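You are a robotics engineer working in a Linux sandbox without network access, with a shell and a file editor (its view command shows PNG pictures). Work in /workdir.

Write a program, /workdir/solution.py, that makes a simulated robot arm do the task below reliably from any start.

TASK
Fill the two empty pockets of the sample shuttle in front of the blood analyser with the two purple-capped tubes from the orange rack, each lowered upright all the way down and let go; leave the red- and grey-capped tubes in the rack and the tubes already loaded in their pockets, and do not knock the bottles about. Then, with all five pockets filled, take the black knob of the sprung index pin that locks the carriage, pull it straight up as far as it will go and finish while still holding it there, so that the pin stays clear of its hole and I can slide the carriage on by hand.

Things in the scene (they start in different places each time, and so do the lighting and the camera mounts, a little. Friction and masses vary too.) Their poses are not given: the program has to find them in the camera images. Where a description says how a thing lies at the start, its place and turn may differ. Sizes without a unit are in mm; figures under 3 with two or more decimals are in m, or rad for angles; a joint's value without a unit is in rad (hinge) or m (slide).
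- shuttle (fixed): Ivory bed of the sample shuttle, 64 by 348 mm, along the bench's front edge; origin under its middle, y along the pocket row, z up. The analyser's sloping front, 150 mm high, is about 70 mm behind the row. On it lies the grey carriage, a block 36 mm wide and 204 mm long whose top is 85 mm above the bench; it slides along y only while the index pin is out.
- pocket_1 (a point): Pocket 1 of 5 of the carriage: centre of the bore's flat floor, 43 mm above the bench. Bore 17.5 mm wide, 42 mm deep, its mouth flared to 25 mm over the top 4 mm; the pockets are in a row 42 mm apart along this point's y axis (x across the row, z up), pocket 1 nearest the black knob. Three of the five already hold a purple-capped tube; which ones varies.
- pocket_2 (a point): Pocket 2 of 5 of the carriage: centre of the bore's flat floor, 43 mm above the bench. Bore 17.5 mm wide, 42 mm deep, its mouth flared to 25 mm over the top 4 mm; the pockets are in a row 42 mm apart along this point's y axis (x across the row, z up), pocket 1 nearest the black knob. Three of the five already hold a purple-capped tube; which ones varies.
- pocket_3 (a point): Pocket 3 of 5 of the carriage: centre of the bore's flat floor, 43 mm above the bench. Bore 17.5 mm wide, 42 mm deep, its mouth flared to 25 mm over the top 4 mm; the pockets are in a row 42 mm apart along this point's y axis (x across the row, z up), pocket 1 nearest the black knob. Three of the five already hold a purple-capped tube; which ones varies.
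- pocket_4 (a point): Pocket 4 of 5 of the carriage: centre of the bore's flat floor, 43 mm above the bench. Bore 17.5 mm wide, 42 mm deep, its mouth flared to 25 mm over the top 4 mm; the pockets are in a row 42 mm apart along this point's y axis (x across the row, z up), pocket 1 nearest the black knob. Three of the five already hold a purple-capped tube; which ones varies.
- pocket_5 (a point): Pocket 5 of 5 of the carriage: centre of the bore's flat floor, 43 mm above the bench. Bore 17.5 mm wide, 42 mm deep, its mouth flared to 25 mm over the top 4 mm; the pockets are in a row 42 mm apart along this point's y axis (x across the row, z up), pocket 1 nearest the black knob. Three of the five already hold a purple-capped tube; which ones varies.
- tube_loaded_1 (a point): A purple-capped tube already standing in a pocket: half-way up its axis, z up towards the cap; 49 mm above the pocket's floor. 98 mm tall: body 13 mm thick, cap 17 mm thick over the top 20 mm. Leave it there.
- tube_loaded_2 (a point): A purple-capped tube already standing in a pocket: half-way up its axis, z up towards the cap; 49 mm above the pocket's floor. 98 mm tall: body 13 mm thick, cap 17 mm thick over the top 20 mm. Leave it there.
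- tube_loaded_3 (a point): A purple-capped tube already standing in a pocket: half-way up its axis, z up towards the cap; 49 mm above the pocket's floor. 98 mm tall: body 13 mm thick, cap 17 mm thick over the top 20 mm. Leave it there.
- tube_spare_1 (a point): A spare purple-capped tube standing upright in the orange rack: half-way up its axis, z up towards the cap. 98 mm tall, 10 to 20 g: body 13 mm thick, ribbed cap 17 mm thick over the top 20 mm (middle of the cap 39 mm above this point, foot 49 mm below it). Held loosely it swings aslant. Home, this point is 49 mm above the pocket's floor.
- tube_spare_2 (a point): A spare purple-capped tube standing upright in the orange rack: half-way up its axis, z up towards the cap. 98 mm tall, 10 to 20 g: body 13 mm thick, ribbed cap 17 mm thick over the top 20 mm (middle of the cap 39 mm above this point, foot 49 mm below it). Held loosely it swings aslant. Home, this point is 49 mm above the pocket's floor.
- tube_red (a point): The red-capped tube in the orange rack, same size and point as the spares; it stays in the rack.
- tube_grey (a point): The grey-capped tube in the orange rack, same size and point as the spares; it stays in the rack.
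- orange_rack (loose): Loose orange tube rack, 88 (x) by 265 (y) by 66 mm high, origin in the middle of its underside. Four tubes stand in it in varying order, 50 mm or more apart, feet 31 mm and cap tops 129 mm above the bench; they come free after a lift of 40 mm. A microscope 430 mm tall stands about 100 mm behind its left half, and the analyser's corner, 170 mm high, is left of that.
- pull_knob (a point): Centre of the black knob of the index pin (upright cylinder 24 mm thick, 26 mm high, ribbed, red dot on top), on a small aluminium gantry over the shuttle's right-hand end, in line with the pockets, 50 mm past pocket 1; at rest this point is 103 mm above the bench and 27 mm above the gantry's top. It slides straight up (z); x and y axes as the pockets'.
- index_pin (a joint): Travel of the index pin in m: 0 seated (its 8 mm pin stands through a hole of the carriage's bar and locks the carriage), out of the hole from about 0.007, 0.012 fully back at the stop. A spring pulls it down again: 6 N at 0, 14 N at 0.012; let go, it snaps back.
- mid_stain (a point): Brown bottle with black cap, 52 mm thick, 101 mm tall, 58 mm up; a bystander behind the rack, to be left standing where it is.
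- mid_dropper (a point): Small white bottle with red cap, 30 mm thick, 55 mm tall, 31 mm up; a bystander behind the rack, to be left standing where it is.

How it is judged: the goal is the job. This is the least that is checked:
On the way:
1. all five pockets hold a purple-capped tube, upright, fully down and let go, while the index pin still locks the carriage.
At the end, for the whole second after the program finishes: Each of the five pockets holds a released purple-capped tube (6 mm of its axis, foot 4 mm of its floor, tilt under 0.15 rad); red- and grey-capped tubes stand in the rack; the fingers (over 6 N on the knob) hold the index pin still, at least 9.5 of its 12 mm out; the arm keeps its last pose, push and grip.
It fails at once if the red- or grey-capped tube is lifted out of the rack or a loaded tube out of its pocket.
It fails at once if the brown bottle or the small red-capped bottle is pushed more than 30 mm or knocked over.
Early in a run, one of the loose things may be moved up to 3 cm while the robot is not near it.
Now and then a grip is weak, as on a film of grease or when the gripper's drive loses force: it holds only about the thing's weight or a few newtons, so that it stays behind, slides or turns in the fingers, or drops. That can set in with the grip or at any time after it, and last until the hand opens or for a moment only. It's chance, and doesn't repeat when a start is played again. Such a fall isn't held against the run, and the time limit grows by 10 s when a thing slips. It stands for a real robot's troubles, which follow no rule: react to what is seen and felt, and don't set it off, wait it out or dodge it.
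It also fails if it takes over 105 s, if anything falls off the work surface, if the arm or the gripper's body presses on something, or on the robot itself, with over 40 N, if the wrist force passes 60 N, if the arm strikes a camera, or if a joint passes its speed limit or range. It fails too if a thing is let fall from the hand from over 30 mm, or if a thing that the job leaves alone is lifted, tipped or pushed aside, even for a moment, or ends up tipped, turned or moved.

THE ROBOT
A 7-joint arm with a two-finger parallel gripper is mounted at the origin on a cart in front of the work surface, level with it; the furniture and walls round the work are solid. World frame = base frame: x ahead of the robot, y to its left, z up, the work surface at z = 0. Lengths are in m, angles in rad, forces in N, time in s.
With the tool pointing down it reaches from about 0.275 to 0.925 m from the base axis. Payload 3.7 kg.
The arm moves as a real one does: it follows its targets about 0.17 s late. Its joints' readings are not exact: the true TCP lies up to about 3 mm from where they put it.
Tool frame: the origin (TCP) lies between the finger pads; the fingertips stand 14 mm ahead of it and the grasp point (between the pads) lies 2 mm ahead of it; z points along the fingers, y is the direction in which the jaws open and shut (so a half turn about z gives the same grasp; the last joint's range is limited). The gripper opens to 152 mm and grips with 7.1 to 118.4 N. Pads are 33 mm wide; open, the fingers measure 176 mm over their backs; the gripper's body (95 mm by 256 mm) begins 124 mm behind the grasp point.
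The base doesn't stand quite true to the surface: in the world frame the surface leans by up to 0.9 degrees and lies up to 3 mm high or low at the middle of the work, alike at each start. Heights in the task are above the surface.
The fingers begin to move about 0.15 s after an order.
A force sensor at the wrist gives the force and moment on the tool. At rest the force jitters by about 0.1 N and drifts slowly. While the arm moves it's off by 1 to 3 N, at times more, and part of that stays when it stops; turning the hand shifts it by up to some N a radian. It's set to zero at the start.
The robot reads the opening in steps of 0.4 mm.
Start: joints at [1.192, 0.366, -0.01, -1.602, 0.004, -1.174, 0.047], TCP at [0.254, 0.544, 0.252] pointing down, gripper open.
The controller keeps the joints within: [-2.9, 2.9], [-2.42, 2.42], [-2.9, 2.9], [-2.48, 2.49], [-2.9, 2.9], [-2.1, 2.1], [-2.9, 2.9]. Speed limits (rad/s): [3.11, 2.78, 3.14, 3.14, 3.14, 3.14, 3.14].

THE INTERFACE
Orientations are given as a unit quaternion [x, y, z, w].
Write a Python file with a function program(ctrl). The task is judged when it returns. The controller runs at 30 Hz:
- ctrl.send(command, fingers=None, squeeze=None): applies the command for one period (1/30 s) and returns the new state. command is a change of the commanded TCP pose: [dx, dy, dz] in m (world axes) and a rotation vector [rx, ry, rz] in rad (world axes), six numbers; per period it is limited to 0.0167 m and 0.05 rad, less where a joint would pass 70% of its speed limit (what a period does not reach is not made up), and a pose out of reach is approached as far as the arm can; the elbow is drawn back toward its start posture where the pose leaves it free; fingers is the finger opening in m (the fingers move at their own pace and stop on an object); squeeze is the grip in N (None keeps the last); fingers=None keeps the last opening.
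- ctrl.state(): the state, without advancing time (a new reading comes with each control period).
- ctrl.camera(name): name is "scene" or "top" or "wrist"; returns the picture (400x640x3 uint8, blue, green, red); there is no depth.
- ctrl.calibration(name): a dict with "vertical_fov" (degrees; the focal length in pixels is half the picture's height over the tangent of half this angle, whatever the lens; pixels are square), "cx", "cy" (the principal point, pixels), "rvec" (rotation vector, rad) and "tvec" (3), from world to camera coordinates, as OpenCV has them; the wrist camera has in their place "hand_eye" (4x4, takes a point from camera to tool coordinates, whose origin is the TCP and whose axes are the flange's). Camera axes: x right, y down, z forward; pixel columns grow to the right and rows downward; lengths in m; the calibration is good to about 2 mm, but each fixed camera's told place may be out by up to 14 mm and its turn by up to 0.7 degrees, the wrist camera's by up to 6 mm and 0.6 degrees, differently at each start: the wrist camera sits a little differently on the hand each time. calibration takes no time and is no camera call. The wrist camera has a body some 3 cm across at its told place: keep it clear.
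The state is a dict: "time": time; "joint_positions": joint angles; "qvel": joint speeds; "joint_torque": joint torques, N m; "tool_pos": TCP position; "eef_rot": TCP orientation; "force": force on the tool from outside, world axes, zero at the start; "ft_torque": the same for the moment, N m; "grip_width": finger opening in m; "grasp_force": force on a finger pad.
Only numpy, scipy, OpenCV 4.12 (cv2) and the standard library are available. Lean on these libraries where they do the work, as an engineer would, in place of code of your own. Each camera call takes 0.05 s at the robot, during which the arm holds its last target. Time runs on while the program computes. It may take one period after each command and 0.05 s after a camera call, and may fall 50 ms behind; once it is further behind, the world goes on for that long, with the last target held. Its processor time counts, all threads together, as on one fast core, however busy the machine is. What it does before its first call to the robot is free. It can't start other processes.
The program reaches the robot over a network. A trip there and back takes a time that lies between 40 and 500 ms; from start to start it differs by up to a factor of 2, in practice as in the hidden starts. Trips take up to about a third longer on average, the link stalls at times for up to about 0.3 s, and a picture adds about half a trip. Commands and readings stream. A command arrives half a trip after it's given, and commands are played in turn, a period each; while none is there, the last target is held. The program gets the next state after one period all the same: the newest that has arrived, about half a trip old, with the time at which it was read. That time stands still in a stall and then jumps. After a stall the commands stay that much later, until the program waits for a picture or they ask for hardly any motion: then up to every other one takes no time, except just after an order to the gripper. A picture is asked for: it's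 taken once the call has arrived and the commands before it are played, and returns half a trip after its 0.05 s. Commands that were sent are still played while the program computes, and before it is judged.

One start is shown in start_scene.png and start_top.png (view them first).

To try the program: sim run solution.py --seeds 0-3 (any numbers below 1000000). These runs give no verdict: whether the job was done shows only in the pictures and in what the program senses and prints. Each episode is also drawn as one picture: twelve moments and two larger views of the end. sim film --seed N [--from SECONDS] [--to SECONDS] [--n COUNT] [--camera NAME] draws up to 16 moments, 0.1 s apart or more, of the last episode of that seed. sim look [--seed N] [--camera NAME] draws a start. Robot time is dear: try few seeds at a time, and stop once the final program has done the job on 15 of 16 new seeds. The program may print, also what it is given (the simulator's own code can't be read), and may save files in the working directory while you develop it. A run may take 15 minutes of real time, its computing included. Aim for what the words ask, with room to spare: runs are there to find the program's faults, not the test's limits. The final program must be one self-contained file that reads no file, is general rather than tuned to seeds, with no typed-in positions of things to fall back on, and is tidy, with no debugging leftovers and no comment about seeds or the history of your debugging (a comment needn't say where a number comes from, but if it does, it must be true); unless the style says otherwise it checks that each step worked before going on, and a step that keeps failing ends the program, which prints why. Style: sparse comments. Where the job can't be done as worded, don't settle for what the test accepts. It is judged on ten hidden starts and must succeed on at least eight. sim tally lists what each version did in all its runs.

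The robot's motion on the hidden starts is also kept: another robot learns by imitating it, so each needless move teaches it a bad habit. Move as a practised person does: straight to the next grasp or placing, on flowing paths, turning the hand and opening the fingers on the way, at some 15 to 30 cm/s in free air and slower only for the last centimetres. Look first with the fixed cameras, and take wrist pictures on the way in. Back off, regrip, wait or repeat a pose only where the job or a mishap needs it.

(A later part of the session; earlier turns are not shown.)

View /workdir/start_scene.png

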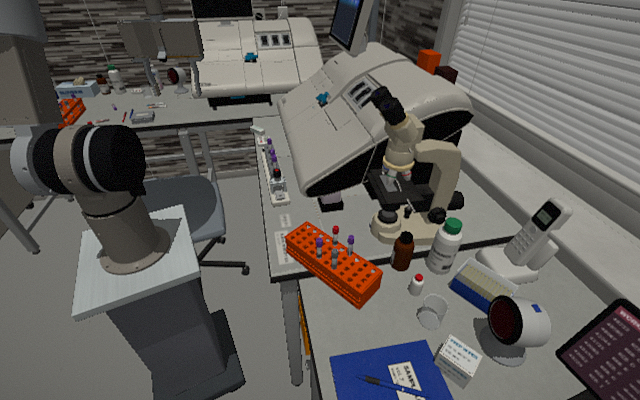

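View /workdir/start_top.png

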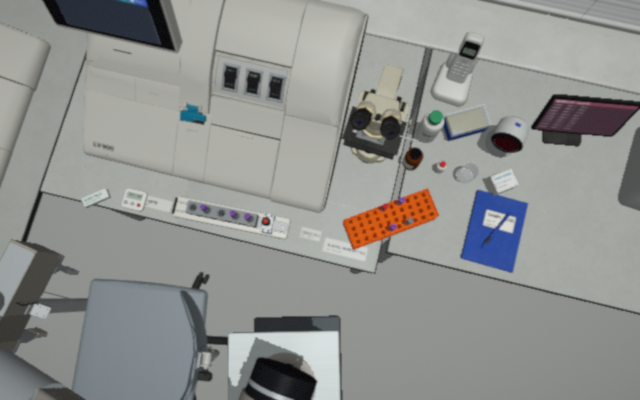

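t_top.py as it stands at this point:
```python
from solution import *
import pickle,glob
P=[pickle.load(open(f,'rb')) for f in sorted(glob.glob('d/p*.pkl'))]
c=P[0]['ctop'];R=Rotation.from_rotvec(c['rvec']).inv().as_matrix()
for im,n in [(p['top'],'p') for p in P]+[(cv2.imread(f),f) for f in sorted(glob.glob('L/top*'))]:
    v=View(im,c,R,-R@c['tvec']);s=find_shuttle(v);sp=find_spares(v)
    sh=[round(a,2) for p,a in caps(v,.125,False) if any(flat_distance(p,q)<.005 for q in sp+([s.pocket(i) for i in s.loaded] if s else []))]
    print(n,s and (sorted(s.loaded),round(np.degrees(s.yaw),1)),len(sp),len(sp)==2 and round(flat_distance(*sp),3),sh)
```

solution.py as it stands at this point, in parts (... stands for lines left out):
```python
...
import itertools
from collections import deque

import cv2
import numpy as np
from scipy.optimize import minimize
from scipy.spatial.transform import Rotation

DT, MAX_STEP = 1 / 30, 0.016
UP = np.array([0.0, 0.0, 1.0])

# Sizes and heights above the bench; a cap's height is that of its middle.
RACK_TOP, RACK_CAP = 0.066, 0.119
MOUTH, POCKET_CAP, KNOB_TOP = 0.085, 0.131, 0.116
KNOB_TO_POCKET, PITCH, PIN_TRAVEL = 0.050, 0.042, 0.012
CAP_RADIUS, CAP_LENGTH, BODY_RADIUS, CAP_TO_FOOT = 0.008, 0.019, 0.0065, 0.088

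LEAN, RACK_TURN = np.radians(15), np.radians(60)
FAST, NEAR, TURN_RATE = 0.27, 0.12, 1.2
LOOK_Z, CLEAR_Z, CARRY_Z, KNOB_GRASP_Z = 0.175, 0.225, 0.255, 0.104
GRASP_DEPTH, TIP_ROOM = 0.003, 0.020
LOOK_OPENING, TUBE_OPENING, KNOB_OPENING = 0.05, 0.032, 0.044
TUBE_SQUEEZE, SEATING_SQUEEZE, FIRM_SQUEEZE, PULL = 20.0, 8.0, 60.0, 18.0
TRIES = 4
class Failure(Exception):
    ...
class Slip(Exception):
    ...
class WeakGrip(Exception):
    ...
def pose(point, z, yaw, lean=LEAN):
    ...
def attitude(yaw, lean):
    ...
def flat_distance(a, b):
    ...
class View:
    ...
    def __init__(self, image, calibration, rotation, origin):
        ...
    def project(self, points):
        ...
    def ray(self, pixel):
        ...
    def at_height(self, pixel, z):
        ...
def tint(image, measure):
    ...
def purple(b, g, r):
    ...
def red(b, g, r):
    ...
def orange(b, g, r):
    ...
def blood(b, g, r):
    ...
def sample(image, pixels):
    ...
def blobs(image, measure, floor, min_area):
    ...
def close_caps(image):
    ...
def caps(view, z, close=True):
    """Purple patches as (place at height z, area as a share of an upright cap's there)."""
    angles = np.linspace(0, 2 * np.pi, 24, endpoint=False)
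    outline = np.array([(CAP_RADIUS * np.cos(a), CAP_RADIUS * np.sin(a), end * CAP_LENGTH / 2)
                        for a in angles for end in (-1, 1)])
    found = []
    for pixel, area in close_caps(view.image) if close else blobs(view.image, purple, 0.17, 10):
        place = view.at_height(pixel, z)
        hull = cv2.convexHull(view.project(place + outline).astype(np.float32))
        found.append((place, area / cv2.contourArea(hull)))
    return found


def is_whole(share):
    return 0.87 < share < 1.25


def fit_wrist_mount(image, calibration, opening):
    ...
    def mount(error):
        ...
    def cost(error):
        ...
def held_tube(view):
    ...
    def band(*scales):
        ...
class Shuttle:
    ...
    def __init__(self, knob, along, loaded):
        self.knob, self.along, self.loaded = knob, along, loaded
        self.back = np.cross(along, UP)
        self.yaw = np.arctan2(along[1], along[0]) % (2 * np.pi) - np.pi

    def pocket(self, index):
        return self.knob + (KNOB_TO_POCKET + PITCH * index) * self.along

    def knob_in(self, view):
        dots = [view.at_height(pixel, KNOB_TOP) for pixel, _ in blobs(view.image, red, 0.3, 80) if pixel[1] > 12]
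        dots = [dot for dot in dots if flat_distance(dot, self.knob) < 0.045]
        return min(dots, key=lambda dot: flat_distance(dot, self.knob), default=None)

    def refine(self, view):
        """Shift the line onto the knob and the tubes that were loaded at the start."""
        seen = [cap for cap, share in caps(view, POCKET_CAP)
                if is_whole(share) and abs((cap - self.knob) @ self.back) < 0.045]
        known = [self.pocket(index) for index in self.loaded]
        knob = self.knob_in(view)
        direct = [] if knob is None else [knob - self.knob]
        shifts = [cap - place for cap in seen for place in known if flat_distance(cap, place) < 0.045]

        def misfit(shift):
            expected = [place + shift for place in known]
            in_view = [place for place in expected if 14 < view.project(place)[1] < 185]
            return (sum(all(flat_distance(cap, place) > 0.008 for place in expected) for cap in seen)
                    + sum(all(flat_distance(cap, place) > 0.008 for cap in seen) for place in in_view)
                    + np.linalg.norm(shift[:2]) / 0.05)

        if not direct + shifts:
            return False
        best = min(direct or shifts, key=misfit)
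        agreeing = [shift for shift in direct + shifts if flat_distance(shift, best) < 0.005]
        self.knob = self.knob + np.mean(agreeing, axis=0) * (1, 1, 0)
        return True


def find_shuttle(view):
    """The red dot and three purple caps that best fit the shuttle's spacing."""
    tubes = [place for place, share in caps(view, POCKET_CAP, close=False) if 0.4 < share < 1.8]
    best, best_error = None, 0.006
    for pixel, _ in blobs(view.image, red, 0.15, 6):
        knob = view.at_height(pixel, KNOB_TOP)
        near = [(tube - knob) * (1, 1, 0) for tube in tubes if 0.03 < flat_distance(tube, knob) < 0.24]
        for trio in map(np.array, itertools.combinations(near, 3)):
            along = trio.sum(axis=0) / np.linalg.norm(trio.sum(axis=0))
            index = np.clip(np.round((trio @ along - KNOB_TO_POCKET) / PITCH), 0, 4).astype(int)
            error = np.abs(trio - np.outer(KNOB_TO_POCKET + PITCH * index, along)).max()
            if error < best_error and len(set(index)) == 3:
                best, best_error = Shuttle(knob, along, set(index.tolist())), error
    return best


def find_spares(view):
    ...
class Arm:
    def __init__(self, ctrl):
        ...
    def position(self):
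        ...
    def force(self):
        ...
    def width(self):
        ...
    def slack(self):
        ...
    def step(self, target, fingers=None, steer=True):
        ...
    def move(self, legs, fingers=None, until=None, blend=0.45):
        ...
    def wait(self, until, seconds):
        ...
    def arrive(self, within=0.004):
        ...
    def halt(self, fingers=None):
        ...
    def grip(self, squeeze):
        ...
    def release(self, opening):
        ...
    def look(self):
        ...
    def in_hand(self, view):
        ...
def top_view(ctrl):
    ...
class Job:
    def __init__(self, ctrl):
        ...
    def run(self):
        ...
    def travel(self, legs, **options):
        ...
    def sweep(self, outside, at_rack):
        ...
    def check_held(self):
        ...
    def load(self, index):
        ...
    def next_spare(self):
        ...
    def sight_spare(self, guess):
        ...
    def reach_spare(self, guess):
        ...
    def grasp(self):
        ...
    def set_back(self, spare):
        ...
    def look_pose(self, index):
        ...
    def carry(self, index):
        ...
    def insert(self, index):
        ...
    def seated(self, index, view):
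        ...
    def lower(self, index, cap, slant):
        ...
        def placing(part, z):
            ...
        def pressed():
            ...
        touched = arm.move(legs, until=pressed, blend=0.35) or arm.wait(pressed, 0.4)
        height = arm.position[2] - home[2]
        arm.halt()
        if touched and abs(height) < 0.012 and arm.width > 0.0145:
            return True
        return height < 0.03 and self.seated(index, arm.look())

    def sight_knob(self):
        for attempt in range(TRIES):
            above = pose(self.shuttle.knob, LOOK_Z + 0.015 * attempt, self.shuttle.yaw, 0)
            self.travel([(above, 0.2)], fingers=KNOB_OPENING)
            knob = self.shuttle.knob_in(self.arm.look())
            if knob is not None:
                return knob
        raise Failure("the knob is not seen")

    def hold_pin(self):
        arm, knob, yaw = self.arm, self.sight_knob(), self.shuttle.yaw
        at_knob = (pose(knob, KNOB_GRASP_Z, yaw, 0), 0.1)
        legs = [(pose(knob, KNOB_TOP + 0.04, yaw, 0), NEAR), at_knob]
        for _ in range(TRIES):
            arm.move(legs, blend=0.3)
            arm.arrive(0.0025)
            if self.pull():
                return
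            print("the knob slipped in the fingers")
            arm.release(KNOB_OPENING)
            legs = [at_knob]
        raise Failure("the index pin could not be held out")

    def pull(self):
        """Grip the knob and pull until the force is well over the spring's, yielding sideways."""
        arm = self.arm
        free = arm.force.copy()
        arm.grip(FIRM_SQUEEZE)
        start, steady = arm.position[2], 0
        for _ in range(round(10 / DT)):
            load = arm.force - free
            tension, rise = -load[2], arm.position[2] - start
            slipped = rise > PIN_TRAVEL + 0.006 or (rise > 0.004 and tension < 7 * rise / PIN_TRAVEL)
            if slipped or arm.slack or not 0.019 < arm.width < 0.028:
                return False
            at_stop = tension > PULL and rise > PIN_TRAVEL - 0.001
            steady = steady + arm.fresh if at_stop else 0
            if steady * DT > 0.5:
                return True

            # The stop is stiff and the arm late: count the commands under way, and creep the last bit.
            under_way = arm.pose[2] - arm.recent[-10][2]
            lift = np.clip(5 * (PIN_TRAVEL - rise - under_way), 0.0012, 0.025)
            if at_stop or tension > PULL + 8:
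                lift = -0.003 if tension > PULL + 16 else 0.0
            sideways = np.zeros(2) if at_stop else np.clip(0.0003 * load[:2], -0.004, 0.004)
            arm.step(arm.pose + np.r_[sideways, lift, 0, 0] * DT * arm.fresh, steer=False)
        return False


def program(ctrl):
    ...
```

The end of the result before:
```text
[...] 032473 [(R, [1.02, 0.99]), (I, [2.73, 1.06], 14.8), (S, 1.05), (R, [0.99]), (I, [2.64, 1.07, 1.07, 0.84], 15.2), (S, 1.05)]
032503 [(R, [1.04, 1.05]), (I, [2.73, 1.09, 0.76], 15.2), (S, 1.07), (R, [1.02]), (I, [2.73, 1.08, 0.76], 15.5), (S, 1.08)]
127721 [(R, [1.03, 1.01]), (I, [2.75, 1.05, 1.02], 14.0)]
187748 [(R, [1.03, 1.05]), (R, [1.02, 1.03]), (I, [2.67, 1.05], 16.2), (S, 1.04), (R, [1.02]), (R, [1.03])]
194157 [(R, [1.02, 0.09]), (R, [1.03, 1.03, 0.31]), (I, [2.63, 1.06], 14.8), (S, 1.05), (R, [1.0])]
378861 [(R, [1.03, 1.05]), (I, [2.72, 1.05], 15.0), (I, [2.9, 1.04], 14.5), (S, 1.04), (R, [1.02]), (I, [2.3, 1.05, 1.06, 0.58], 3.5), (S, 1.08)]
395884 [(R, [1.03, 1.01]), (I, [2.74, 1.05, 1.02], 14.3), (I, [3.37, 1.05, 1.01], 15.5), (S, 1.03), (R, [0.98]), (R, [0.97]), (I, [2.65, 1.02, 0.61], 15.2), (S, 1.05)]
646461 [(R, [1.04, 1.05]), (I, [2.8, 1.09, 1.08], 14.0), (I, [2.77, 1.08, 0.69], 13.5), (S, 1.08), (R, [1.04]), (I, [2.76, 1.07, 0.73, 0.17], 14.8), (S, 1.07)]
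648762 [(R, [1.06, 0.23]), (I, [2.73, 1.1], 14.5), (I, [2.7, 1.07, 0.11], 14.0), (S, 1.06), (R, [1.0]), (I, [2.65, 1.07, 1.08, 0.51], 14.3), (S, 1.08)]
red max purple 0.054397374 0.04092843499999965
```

```bash
cd /workdir; cat > ed.py <<'E'
s=open('solution.py').read()
def rep(a,b):
    global s
    assert s.count(a)==1,a
    s=s.replace(a,b)
def between(a,b,new):
    global s
    i=s.index(a); j=s.index(b,i); s=s[:i]+new+s[j:]
rep("0.87 < share < 1.25","0.93 < share < 1.25")
between("    def knob_in","    def refine",'''    def knob_in(self, view):
        """The reddest dot of the right size near where the knob should be."""
        redness = cv2.blur(tint(view.image, red), (5, 5))
        dots = []
        for pixel, area in blobs(view.image, red, 0.15, 60):
            place = view.at_height(pixel, KNOB_TOP)
            radius = np.sqrt(area / np.pi) * ((place - view.origin) @ view.rotation)[2] / view.focal
            if pixel[1] > 12 and 0.7 < radius / DOT_RADIUS < 1.3 and flat_distance(place, self.knob) < 0.045:
                dots.append((redness[round(pixel[1]), round(pixel[0])], place))
        dots = [dot for dot in dots if dot[0] > 0.25]
        return max(dots, key=lambda dot: dot[0])[1] if dots else None

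''')
rep("KNOB_TO_POCKET, PITCH, PIN_TRAVEL = 0.050, 0.042, 0.012","KNOB_TO_POCKET, PITCH, PIN_TRAVEL, DOT_RADIUS = 0.050, 0.042, 0.012, 0.0065")
rep("purple, 0.17, 10)","purple, 0.08, 10)")
rep("red, 0.15, 6)","red, 0.1, 6)")
open('solution.py','w').write(s)
E
python3 ed.py; for s in $(seq 160 259); do f=$(sim look --seed $s --camera top | awk '{print $2}'); mv $f L/top$s.png; done
python3 t_top.py > t.txt; awk '{print $6}' t.txt | sort | uniq -c; grep -v -E " 2 0\.0(4[89]|5[012]|59|6[0123]?|7[789]|8[01]?|5) " t.txt
cat > t_k.py <<'E'
from solution import *
import pickle,glob
o=[]
for f in sorted(glob.glob('old/s*')+glob.glob('d/s*')):
  for tag,im,cal,rot,org,mount,st in pickle.load(open(f,'rb'))[1]:
    if tag in('insert','hold_pin','sight_knob') and st['tool_pos'][2]>.17:
        v=View(im,cal,rot,org);R=cv2.blur(tint(im,red),(5,5))
        for p,a in blobs(im,red,.15,60):
            P=v.at_height(p,KNOB_TOP)
            if 300<p[0]<420 and p[1]>12:o.append((tag[:3],round(float(np.sqrt(a/np.pi)*((P-v.origin)@v.rotation)[2]/v.focal*1e3),1),round(float(R[round(p[1]),round(p[0])]),2)))
print(sorted(o,key=lambda x:x[2]))
E
python3 t_k.py
```

```text
    166 2
[('hol', 8.6, 0.08), ('sig', 3.5, 0.18), ('hol', 8.1, 0.19), ('hol', 5.1, 0.24), ('hol', 5.1, 0.24), ('hol', 12.3, 0.26), ('hol', 6.1, 0.62), ('hol', 6.1, 0.63), ('hol', 6.1, 0.73), ('ins', 6.4, 0.82), ('ins', 6.4, 0.82), ('ins', 6.4, 0.83), ('ins', 6.2, 0.87), ('hol', 6.2, 0.88), ('ins', 6.4, 0.88), ('hol', 6.2, 0.88), ('hol', 6.1, 0.96), ('hol', 6.4, 0.97), ('ins', 6.3, 0.97), ('sig', 6.3, 0.98), ('hol', 6.2, 1.01), ('hol', 6.2, 1.01), ('ins', 6.5, 1.03), ('hol', 6.2, 1.03), ('ins', 6.5, 1.04), ('ins', 6.5, 1.04), ('ins', 6.5, 1.04), ('ins', 6.3, 1.04), ('ins', 6.4, 1.06), ('ins', 6.4, 1.07), ('sig', 6.2, 1.07), ('hol', 6.2, 1.08), ('hol', 6.2, 1.08), ('hol', 6.3, 1.09), ('ins', 6.4, 1.1), ('ins', 6.6, 1.14), ('hol', 6.3, 1.15), ('hol', 6.3, 1.15), ('hol', 6.3, 1.19), ('ins', 6.7, 1.2)]
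```

```bash
cd /workdir; md5sum solution.py; sim run solution.py --seeds 2000,3000-3007 | grep -v drawn
```

```text
8050d543a35d9ac32b121beeadd6b744  solution.py
seed 2000: ran (32.48 s, 0.1 s of it while the program computed)
  peaks (forces smoothed over 0.04 s; joint_speed as a share of its limit): {'wrist_N': 29.88, 'joint_speed': 0.25}
  printed:
    done: five pockets filled, index pin held at its stop
seed 3000: ran (33.04 s, 0.05 s of it while the program computed)
  peaks (forces smoothed over 0.04 s; joint_speed as a share of its limit): {'wrist_N': 33.07, 'joint_speed': 0.26}
  printed:
    done: five pockets filled, index pin held at its stop
seed 3001: ran (32.5 s)
  peaks (forces smoothed over 0.04 s; joint_speed as a share of its limit): {'wrist_N': 47.22, 'joint_speed': 0.26}
  printed:
    the grip is weak: setting the tube back to take it again
    done: five pockets filled, index pin held at its stop
seed 3002: ran (33.18 s, 0.11 s of it while the program computed)
  peaks (forces smoothed over 0.04 s; joint_speed as a share of its limit): {'wrist_N': 29.47, 'joint_speed': 0.26}
  printed:
    done: five pockets filled, index pin held at its stop
seed 3003: ran (31.14 s)
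  peaks (forces smoothed over 0.04 s; joint_speed as a share of its limit): {'wrist_N': 38.91, 'joint_speed': 0.26}
  printed:
    done: five pockets filled, index pin held at its stop
seed 3004: ran (35.48 s)
  peaks (forces smoothed over 0.04 s; joint_speed as a share of its limit): {'wrist_N': 27.63, 'joint_speed': 0.26}
  printed:
    done: five pockets filled, index pin held at its stop
seed 3005: ran (32.25 s)
  peaks (forces smoothed over 0.04 s; joint_speed as a share of its limit): {'wrist_N': 39.93, 'joint_speed': 0.26}
  printed:
    done: five pockets filled, index pin held at its stop
seed 3006: stopped at 32.76 s: the force at the wrist passed 60 N (32.76 s, 0.11 s of it while the program computed)
  peaks (forces smoothed over 0.04 s; joint_speed as a share of its limit): {'wrist_N': 60.2, 'joint_speed': 0.27}
seed 3007: ran (34.23 s)
  peaks (forces smoothed over 0.04 s; joint_speed as a share of its limit): {'wrist_N': 34.81, 'joint_speed': 0.26}
  printed:
    done: five pockets filled, index pin held at its stop
9 run
```

```bash
cd /workdir; cat solution.py wrap.py > dev.py; mv d/s* old/; sim run dev.py --seeds 3006,2003 | grep -E "seed|pull|pkl|peaks"; cat > lp.py <<'E'
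import pickle,glob,numpy as np,sys
np.set_printoptions(precision=1,suppress=True,linewidth=200)
for f in sorted(glob.glob('d/s*')):
  log,_=pickle.load(open(f,'rb'));L=[l for l in log if l[0]=='pull'];print(f)
  for tag,q,tr,s in L[10::2]: print(round(s['time'],2),((q[:3]-L[0][1][:3])*1e3),((s['tool_pos']-L[0][1][:3])*1e3),s['force']-L[0][3]['force'],(s['joint_torque'][[1,3,5]]),s['qvel'][:4]*1e3)
E
python3 lp.py
```

```text
seed 3006: stopped at 32.77 s: the force at the wrist passed 60 N (32.77 s, 0.1 s of it while the program computed)
  peaks (forces smoothed over 0.04 s; joint_speed as a share of its limit): {'wrist_N': 60.57, 'joint_speed': 0.27}
    d/s225437661.pkl
seed 2003: ran (31.37 s)
  peaks (forces smoothed over 0.04 s; joint_speed as a share of its limit): {'wrist_N': 50.87, 'joint_speed': 0.27}
      pull True [ 11.6  -2.8 -47. ] rise 11.6 0.023200000000000002
    d/s225439288.pkl
seed 2003 drawn, picture: /workdir/pics/film_53_2003.png
seed 3006 drawn, picture: /workdir/pics/film_53_3006.png
d/s225437661.pkl
30.7 [0. 0. 0.] [0.1 0.6 1.1] [0.6 0.3 0.2] [3.2 5.7 2.5] [  7.7   0.3 -12.1  -0.8]
30.74 [0. 0. 0.] [0.  0.5 1.1] [0.4 0.  0.2] [5.3 6.3 2.5] [  8.2  -0.4 -11.9  -0.4]
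30.74 [0. 0. 0.] [0.  0.5 1.1] [0.4 0.  0.2] [5.3 6.3 2.5] [  8.2  -0.4 -11.9  -0.4]
30.74 [0. 0. 0.] [0.  0.5 1.1] [0.4 0.  0.2] [5.3 6.3 2.5] [  8.2  -0.4 -11.9  -0.4]
30.74 [0. 0. 0.] [0.  0.5 1.1] [0.4 0.  0.2] [5.3 6.3 2.5] [  8.2  -0.4 -11.9  -0.4]
31.02 [0. 0. 0.] [0.7 0.  0.8] [ 5.6  1.5 13.6] [2.8 8.3 0.8] [ 4.3 -0.4 -4.5  0.6]
31.1 [0.1 0.  0.8] [0.7 0.1 0.8] [ 5.8 -0.3 14.6] [2.7 8.4 0.9] [-0.7 -0.9 -6.9 -0.1]
31.16 [0.2 0.  2.5] [0.7 0.1 0.8] [ 6.4  0.2 13.7] [2.9 8.4 0.9] [ 0.2 -0.5 -3.5  0.7]
31.23 [0.3 0.  4.2] [0.7 0.1 0.8] [ 6.9  0.8 13.3] [3.6 8.7 0.8] [ 0.1 -0.1 -3.  -0.4]
31.3 [0.4 0.  5.8] [0.6 0.  0.8] [ 7.4  1.5 12.7] [4.6 9.  0.9] [-0.7  0.1 -5.7  0.3]
31.36 [0.6 0.1 7.5] [0.7 0.  0.8] [ 6.1  1.4 13.1] [5.4 9.3 0.6] [10.3  0.4 -8.3  0.3]
31.43 [0.7 0.1 9. ] [0.6 0.1 0.8] [ 7.2  0.9 11.9] [6.5 9.7 0.7] [  9.2   0.4 -10.7  -0. ]
31.48 [ 0.8  0.1 10.6] [0.6 0.1 0.8] [ 7.8  0.9 11.1] [7.1 9.9 0.6] [ 8.  -0.3 -9.4 -0.2]
31.57 [ 1.   0.1 12.1] [0.6 0.1 0.8] [8.8 0.8 9.6] [-1.1 12.2 -0.2] [ 8.1  0.3 -9.4  0.8]
31.63 [ 1.2  0.1 13.7] [0.6 0.1 0.9] [9.6 0.9 8.1] [-14.2  15.8  -1.9] [ 9.4  0.7 -9.1 -0.4]
31.69 [ 1.4  0.1 15.4] [0.5 0.1 0.9] [10.3  1.1  6.7] [-26.8  19.5  -3.6] [12.1 -0.3 -9.3 -0.2]
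31.77 [ 1.6  0.1 16.9] [0.6 0.2 1. ] [8.8 2.2 2.3] [-43.2  21.8  -6. ] [11.3  0.8 -9.8 11.1]
31.82 [ 1.8  0.2 18.5] [0.6 0.3 1.2] [11.   1.8 -6.7] [-55.8  23.3  -6.6] [10.3  0.1 -7.6 19. ]
31.9 [ 2.   0.2 19.9] [0.6 0.3 1.8] [11.9  1.  -6.4] [-71.3  22.5  -7. ] [ 10.4   0.5 -11.1  27.7]
31.96 [ 2.2  0.2 21.2] [0.6 0.3 2.4] [12.1  1.  -6.7] [-83.   22.2  -7.2] [  9.7   0.  -10.2  31. ]
32.02 [ 2.5  0.2 22.4] [0.6 0.3 3.1] [12.5  0.5 -7.7] [-83.2  22.4  -7.3] [  9.4 -16.7  -9.5  29.5]
32.08 [ 2.7  0.2 23.4] [0.6 0.4 4.4] [11.7  0.2 -8.4] [-79.7  22.8  -7.3] [  9.3 -29.7 -10.6  29. ]
32.16 [ 2.9  0.2 24.2] [0.7 0.4 6.1] [11.2 -0.3 -9.2] [-77.9  23.4  -7.2] [  7.8 -31.6 -10.9  28.3]
32.23 [ 3.1  0.2 24.6] [0.7 0.4 7.9] [ 11.4  -0.4 -10.6] [-77.9  23.9  -7.1] [  8.2 -31.2 -10.3  27.7]
32.3 [ 3.4  0.2 24.9] [0.7 0.4 9.3] [ 11.   -1.  -11.6] [-78.1  24.4  -7.1] [  7.  -29.8  -9.7  27.2]
32.37 [ 3.6  0.2 25. ] [ 0.8  0.4 10.8] [ 10.6  -1.4 -12.4] [-78.3  24.9  -7. ] [  8.1 -26.9  -8.7  27.7]
32.42 [ 3.8  0.2 25.1] [ 0.8  0.5 11.9] [ 10.4  -1.7 -13.2] [-78.4  25.3  -7. ] [  7.  -25.6  -7.9  26.4]
32.48 [ 4.   0.1 25.2] [ 0.8  0.5 13.1] [ 10.4  -2.2 -13.9] [-78.7  25.8  -6.9] [  7.  -21.6  -6.   26.2]
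32.57 [ 4.1  0.1 25.2] [ 0.8  0.8 13.9] [ 14.2  -0.8 -40.2] [-87.2  31.4  -8.5] [ 7.2 -6.8 -2.1  2.3]
32.62 [ 4.1  0.1 25. ] [ 0.8  0.9 14.1] [ 15.2  -3.1 -46.8] [-93.   32.7  -9.2] [ 4.2 -1.9 -0.5  7.9]
d/s225439288.pkl
27.8 [0. 0. 0.] [-0.3  0.8  1.1] [0.5 0.1 0.5] [4.6 5.7 2.4] [ 9.   0.4 -7.3 -0.8]
27.88 [0. 0. 0.] [-0.4  0.8  1. ] [0.8 0.2 0.4] [2.8 7.1 2.4] [ 5.6 11.3 -7.4  0. ]
27.93 [0. 0. 0.] [-0.6  0.8  0.7] [ 0.6 -0.1  0.4] [-2.1  8.3  2.3] [ 5.3 14.3 -8.5 -0.4]
28.0 [0. 0. 0.] [0.2 0.6 0.5] [10.2 -1.   3.9] [-3.2  9.8 -0.4] [  9.7   8.5   0.2 -12.3]
28.07 [ 0.  -0.   0.8] [0.  0.4 0.3] [4.1 1.  7. ] [-0.3 11.1  0.6] [ 8.7  4.2 -2.   7.8]
28.13 [0.1 0.  2.5] [0.  0.5 0.3] [4.2 0.8 7.5] [ 1.3 11.6  0.6] [ 5.9  0.4 -5.6 -0.3]
28.19 [0.2 0.  4.2] [-0.   0.5  0.3] [4.8 1.2 7.4] [ 1.6 12.1  0.6] [ 5.7  1.1 -5.7  0.9]
28.27 [0.3 0.  5.8] [-0.   0.5  0.2] [ 5.1 -0.9  9.7] [ 2.1 12.7  0.5] [ 4.2  1.4 -9.7  0.5]
28.33 [0.4 0.  7.5] [-0.1  0.5  0.2] [ 6.1 -0.   9.7] [ 2.7 13.4  0.4] [ 4.4  1.5 -7.3 -0.3]
28.4 [ 0.5 -0.   9.1] [-0.1  0.5  0.2] [7.2 0.2 9.6] [-2.4 15.  -0.1] [ 5.4 -0.6 -6.4  0.2]
28.47 [ 0.7 -0.  10.6] [-0.1  0.5  0.2] [7.7 0.3 8.6] [-15.4  18.3  -1.6] [ 8.2  0.1 -7.6 -0.7]
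28.53 [ 0.8 -0.  12.2] [-0.1  0.5  0.3] [ 8.3 -0.1  7.6] [-30.5  22.3  -3.6] [10.3  0.3 -8.5 -0. ]
28.61 [ 1.  -0.  13.9] [-0.1  0.6  0.4] [ 7.5  1.4 -0.5] [-48.1  23.7  -5. ] [10.2  0.1 -5.9 13.3]
28.67 [ 1.2  0.  15.4] [-0.1  0.7  0.7] [ 9.1 -0.4 -6.4] [-61.5  24.3  -6. ] [ 9.5 -0.8 -7.3 19.8]
28.74 [ 1.3 -0.  16.9] [-0.1  0.7  1.3] [ 9.4 -0.2 -6.9] [-78.   23.5  -6.4] [ 8.9 -0.3 -9.4 29.2]
28.8 [ 1.5 -0.  18.2] [-0.1  0.7  1.9] [ 9.6 -1.2 -7.4] [-83.2  23.3  -6.5] [  7.6 -13.   -9.4  31. ]
28.88 [ 1.7 -0.1 19.3] [-0.   0.7  3.3] [ 9.8 -1.5 -8.4] [-79.   23.8  -6.5] [  7.9 -29.8  -9.1  26.2]
28.93 [ 1.9 -0.1 20.2] [-0.   0.7  4.6] [ 9.1 -2.2 -8.8] [-77.1  24.2  -6.5] [  8.3 -33.6  -9.3  27.7]
29.0 [ 2.1 -0.2 20.8] [0.  0.8 6.2] [  9.   -2.8 -10.1] [-76.3  24.6  -6.4] [  7.5 -32.6 -10.   28. ]
29.07 [ 2.3 -0.2 21.3] [0.  0.8 7.7] [  9.2  -3.3 -10.3] [-76.1  25.1  -6.4] [  6.9 -31.6  -9.7  26.8]
29.12 [ 2.5 -0.3 21.5] [0.1 0.8 8.9] [  8.5  -4.  -11.2] [-76.2  25.5  -6.4] [  6.3 -28.3  -8.4  25.6]
29.2 [ 2.6 -0.4 21.7] [ 0.1  0.8 10.4] [  8.2  -4.1 -12.8] [-76.4  25.9  -6.3] [  5.8 -25.2  -7.7  23.8]
29.26 [ 2.8 -0.5 21.7] [ 0.1  0.8 11.4] [  8.   -4.1 -13.1] [-76.3  26.2  -6.2] [  5.3 -20.5  -6.4  21.1]
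29.34 [ 2.9 -0.6 21.8] [ 0.2  0.8 12.6] [  7.8  -4.4 -14.1] [-76.2  26.7  -6.1] [  3.7 -14.8  -5.5  17.6]
29.4 [ 3.1 -0.7 21.9] [ 0.2  1.  13. ] [  9.4  -3.  -26.8] [-79.1  29.   -6.7] [ 5.7 -5.3 -0.6  0.9]
29.47 [ 3.1 -0.7 21.9] [ 0.2  1.1 13.1] [  9.7  -4.8 -30.3] [-82.7  30.4  -7.2] [ 0.7  0.5 -0.4  6.1]
29.53 [ 3.1 -0.7 21.9] [ 0.2  1.1 13.2] [ 10.   -5.1 -34.4] [-82.6  31.2  -7.3] [ 1.6 -0.7  0.7  4.6]
29.6 [ 3.1 -0.7 21.8] [ 0.2  1.2 13.3] [ 10.4  -5.1 -37.8] [-81.7  32.1  -7.4] [-0.7  1.4  0.5  2.6]
29.67 [ 3.1 -0.7 21.6] [ 0.2  1.2 13.3] [ 10.3  -4.8 -40.6] [-80.6  32.9  -7.5] [ 0.2 -0.2  0.3  2.8]
29.74 [ 3.1 -0.7 21.4] [ 0.2  1.2 13.4] [ 10.5  -4.7 -43.3] [-79.4  33.7  -7.6] [ 0.1  0.6 -0.1  2.7]
29.8 [ 3.1 -0.7 21.2] [ 0.2  1.2 13.4] [ 10.5  -5.2 -44.4] [-78.5  34.   -7.6] [ 1.6 -0.  -0.6  1.1]
29.87 [ 3.1 -0.7 21. ] [ 0.2  1.2 13.4] [ 11.6  -2.4 -47.1] [-76.8  34.2  -7.6] [ 5.6  0.3 -6.5 -0.2]
```

```bash
cd /workdir; cat > ed.py <<'E'
s=open('solution.py').read()
def rep(a,b):
    global s
    assert s.count(a)==1,a
    s=s.replace(a,b)
rep("        start, steady = arm.position[2], 0\n        for _ in range(round(10 / DT)):",
    "        start, steady = arm.position[2], 0\n        targets = deque([arm.pose[2]], maxlen=round(WORST_DELAY / DT))\n        for _ in range(round(12 / DT)):")
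rep('''            # The stop is stiff and the arm late: count the commands under way, and creep the last bit.
            under_way = arm.pose[2] - arm.recent[-10][2]
            lift = np.clip(5 * (PIN_TRAVEL - rise - under_way), 0.0012, 0.025)
''','''            # The stop is stiff and the arm late: keep no more under way than the travel left, then creep.
            targets.append(arm.pose[2])
            lift = np.clip(8 * (PIN_TRAVEL - rise - (targets[-1] - targets[0])), 0.001, 0.02)
''')
rep("DT, MAX_STEP = 1 / 30, 0.016","DT, MAX_STEP, WORST_DELAY = 1 / 30, 0.016, 0.85")
open('solution.py','w').write(s)
E
python3 ed.py; cat > inj3.py <<'E'

_p3=Job.pull
def p3(s):
    c=s.arm.ctrl; q=deque([np.zeros(6)]*9)
    class Late:
        def send(_,cmd,**k): q.append(cmd); return c.send(q.popleft(),**k)
    s.arm.ctrl=Late(); r=_p3(s); s.arm.ctrl=c
    for x in q: c.send(x)
    return r
Job.pull=p3
E
cat solution.py wrap.py > dev.py; cat solution.py wrap.py inj3.py > i3.py; mv d/s* old/; sim run dev.py --seeds 3006,2003 | grep -E "seed|pull|pkl|peaks"; sim run i3.py --seeds 2003 | grep -E "seed|pull|pkl|peaks"; sed -i 's/10::2/10::4/; s/,(s\[.joint_torque.*$/)/' lp.py; python3 lp.py
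```

```text
seed 3006: stopped at 33.68 s: the force at the wrist passed 60 N (33.68 s, 0.05 s of it while the program computed)
  peaks (forces smoothed over 0.04 s; joint_speed as a share of its limit): {'wrist_N': 60.86, 'joint_speed': 0.27}
    d/s225851965.pkl
seed 2003: stopped at 30.39 s: the force at the wrist passed 60 N (30.39 s, 0.06 s of it while the program computed)
  peaks (forces smoothed over 0.04 s; joint_speed as a share of its limit): {'wrist_N': 60.02, 'joint_speed': 0.27}
    d/s225845060.pkl
seed 2003 drawn, picture: /workdir/pics/film_55_2003.png
seed 3006 drawn, picture: /workdir/pics/film_55_3006.png
seed 2003: stopped at 30.69 s: the force at the wrist passed 60 N (30.69 s, 0.05 s of it while the program computed)
  peaks (forces smoothed over 0.04 s; joint_speed as a share of its limit): {'wrist_N': 60.47, 'joint_speed': 0.27}
    d/s225909686.pkl
seed 2003 drawn, picture: /workdir/pics/film_56_2003.png
d/s225845060.pkl
27.8 [0. 0. 0.] [-0.3  0.8  1.1] [0.5 0.1 0.6]
27.93 [0. 0. 0.] [-0.5  0.9  0.7] [ 0.6 -0.1  0.4]
28.07 [ 0.  -0.   0.7] [0.  0.5 0.3] [4.  1.  7.3]
28.19 [0.2 0.  3.3] [-0.   0.5  0.3] [4.7 1.3 7.6]
28.33 [0.4 0.  6. ] [-0.1  0.5  0.2] [6.  0.1 9.9]
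28.47 [0.7 0.  8.7] [-0.1  0.5  0.2] [7.6 0.4 8.9]
28.61 [ 1. -0. 11.] [-0.1  0.5  0.3] [7.1 1.  5. ]
28.74 [ 1.3  0.  11.6] [-0.1  0.7  0.9] [ 8.8  0.  -6.6]
28.88 [ 1.7 -0.  11.7] [-0.1  0.7  1.9] [ 9.8 -0.5 -7.3]
29.0 [ 2.  -0.1 11.9] [-0.   0.7  3.6] [ 8.9 -1.4 -8.1]
29.12 [ 2.4 -0.1 12.1] [0.  0.7 4.7] [ 8.4 -1.6 -8.3]
29.26 [ 2.7 -0.2 13.5] [0.1 0.7 5. ] [ 8.  -1.2 -8.9]
29.4 [ 3.  -0.3 15.6] [0.1 0.7 5.3] [ 7.2 -0.8 -9.2]
29.53 [ 3.3 -0.3 17.4] [0.1 0.7 5.6] [ 6.6 -0.8 -9.2]
29.67 [ 3.6 -0.4 17.9] [0.1 0.7 6.1] [ 6.3 -0.7 -9.6]
29.8 [ 3.8 -0.4 18. ] [0.2 0.7 7.7] [  5.8  -1.1 -10.3]
29.93 [ 4.  -0.5 18.2] [0.2 0.8 9.5] [  5.3  -1.3 -12. ]
30.07 [ 4.2 -0.6 18.3] [ 0.3  0.8 10.4] [  5.2  -1.1 -13.3]
30.2 [ 4.4 -0.6 18.4] [ 0.4  0.7 12.8] [  2.4  -0.5 -14.4]
30.33 [ 4.4 -0.6 18.2] [ 0.5  1.2 13.7] [  6.    2.9 -60.7]
d/s225851965.pkl
30.62 [0. 0. 0.] [0.  0.6 1.1] [-0.4 -0.2  0.6]
30.73 [0. 0. 0.] [0.8 0.2 0.9] [-1.4 -3.7  7. ]
30.74 [-0.  -0.1  1.3] [0.8 0.1 0.9] [ 0.9 -2.   7. ]
31.01 [-0.  -0.1  1.3] [0.8 0.1 0.7] [ 6.4  0.  13.9]
31.14 [ 0.2 -0.   4. ] [0.7 0.1 0.7] [ 6.9  0.  14.4]
31.28 [ 0.5 -0.   6.7] [0.7 0.1 0.7] [ 7.7  0.1 13.1]
31.42 [ 0.8 -0.   9.3] [0.7 0.1 0.8] [ 9.2  0.2 11.3]
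31.55 [ 1.2  0.  11.2] [0.6 0.1 0.8] [10.8  0.1  8.9]
31.68 [ 1.7  0.  12.3] [0.7 0.2 1. ] [9.3 0.2 3.3]
31.82 [ 2.   0.  12.8] [0.7 0.3 1.5] [11.   0.2 -6.1]
31.94 [ 2.5  0.1 13. ] [0.7 0.3 2.5] [11.3  0.1 -6.3]
32.07 [ 2.9  0.1 14.1] [0.8 0.3 3.6] [10.6 -0.1 -7.2]
32.22 [ 3.3  0.1 15.2] [0.8 0.3 5.1] [ 9.8  0.2 -8.3]
32.35 [ 3.7  0.1 16.7] [0.8 0.3 5.8] [ 9.4  0.5 -9. ]
32.48 [ 4.1  0.1 17.8] [0.9 0.3 6.1] [ 8.8  0.4 -9.2]
32.62 [ 4.4  0.2 18.6] [0.9 0.3 6.7] [ 8.2  0.4 -9.5]
32.74 [ 4.7  0.2 18.8] [1.  0.3 7.3] [  7.5   0.3 -10.1]
32.88 [ 5.   0.2 19. ] [1.  0.4 8.7] [  6.7   0.2 -10.8]
33.01 [ 5.2  0.3 19.1] [ 1.   0.4 10. ] [  5.9   0.1 -11.6]
33.13 [ 5.4  0.3 19.2] [ 1.1  0.4 10.7] [  5.4   0.1 -11.9]
33.28 [ 5.6  0.3 19.4] [ 1.1  0.4 11.1] [  4.9   0.  -12.5]
33.41 [ 5.8  0.3 19.6] [ 1.1  0.4 11.4] [  4.4   0.2 -12.8]
33.55 [ 6.   0.3 19.8] [ 1.3  0.5 13.5] [  2.5  -0.7 -21.9]
d/s225909686.pkl
27.87 [0. 0. 0.] [-0.3  0.7  1.1] [-0.  -0.1  0.5]
27.99 [0. 0. 0.] [-0.6  0.9  0.7] [-0.5 -0.6  0.6]
28.12 [ 0.  -0.   0.7] [0.  0.6 0.3] [ 2.  -1.   4.3]
28.26 [ 0.1 -0.   3.3] [0.  0.6 0.3] [4.1 0.1 4.4]
28.39 [ 0.3 -0.1  6. ] [-0.1  0.6  0.3] [ 5.7 -1.2  7. ]
28.52 [ 0.6 -0.1  8.7] [-0.1  0.6  0.2] [ 6.9 -1.3  8.3]
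28.66 [ 0.9 -0.2 11. ] [-0.2  0.6  0.2] [ 8.  -1.2 10. ]
28.79 [ 1.3 -0.2 11.8] [-0.2  0.6  0.2] [ 9.5 -0.6 10.4]
28.92 [ 1.6 -0.2 12. ] [-0.   0.6  0.3] [5.8 0.7 4.2]
29.06 [ 1.9 -0.2 12.8] [-0.1  0.8  0.8] [ 8.4 -0.8 -6.3]
29.19 [ 2.2 -0.2 14. ] [-0.1  0.8  1.8] [ 8.9 -0.9 -7.1]
29.32 [ 2.5 -0.2 15.8] [-0.   0.8  3.3] [ 8.4 -1.8 -7.9]
29.46 [ 2.9 -0.3 17. ] [0.  0.8 4.9] [ 7.6 -1.8 -9. ]
29.6 [ 3.2 -0.4 17.9] [0.1 0.8 5.5] [ 7.3 -2.1 -9.2]
29.73 [ 3.5 -0.5 18.4] [0.1 0.8 5.9] [ 7.  -2.  -9.5]
29.86 [ 3.8 -0.5 18.5] [0.1 0.8 7. ] [  6.2  -2.6 -10.1]
29.99 [ 4.  -0.6 18.6] [0.2 0.9 8.7] [  5.3  -3.2 -11.1]
30.12 [ 4.3 -0.8 18.8] [0.2 0.9 9.9] [  5.2  -2.9 -12.4]
30.26 [ 4.5 -0.9 18.9] [ 0.3  0.9 10.7] [  4.8  -3.  -12.7]
30.39 [ 4.7 -1.  19. ] [ 0.3  0.9 11.2] [  4.   -2.6 -13. ]
30.53 [ 4.9 -1.1 19.2] [ 0.4  0.9 12.2] [  2.5  -2.4 -14. ]
```

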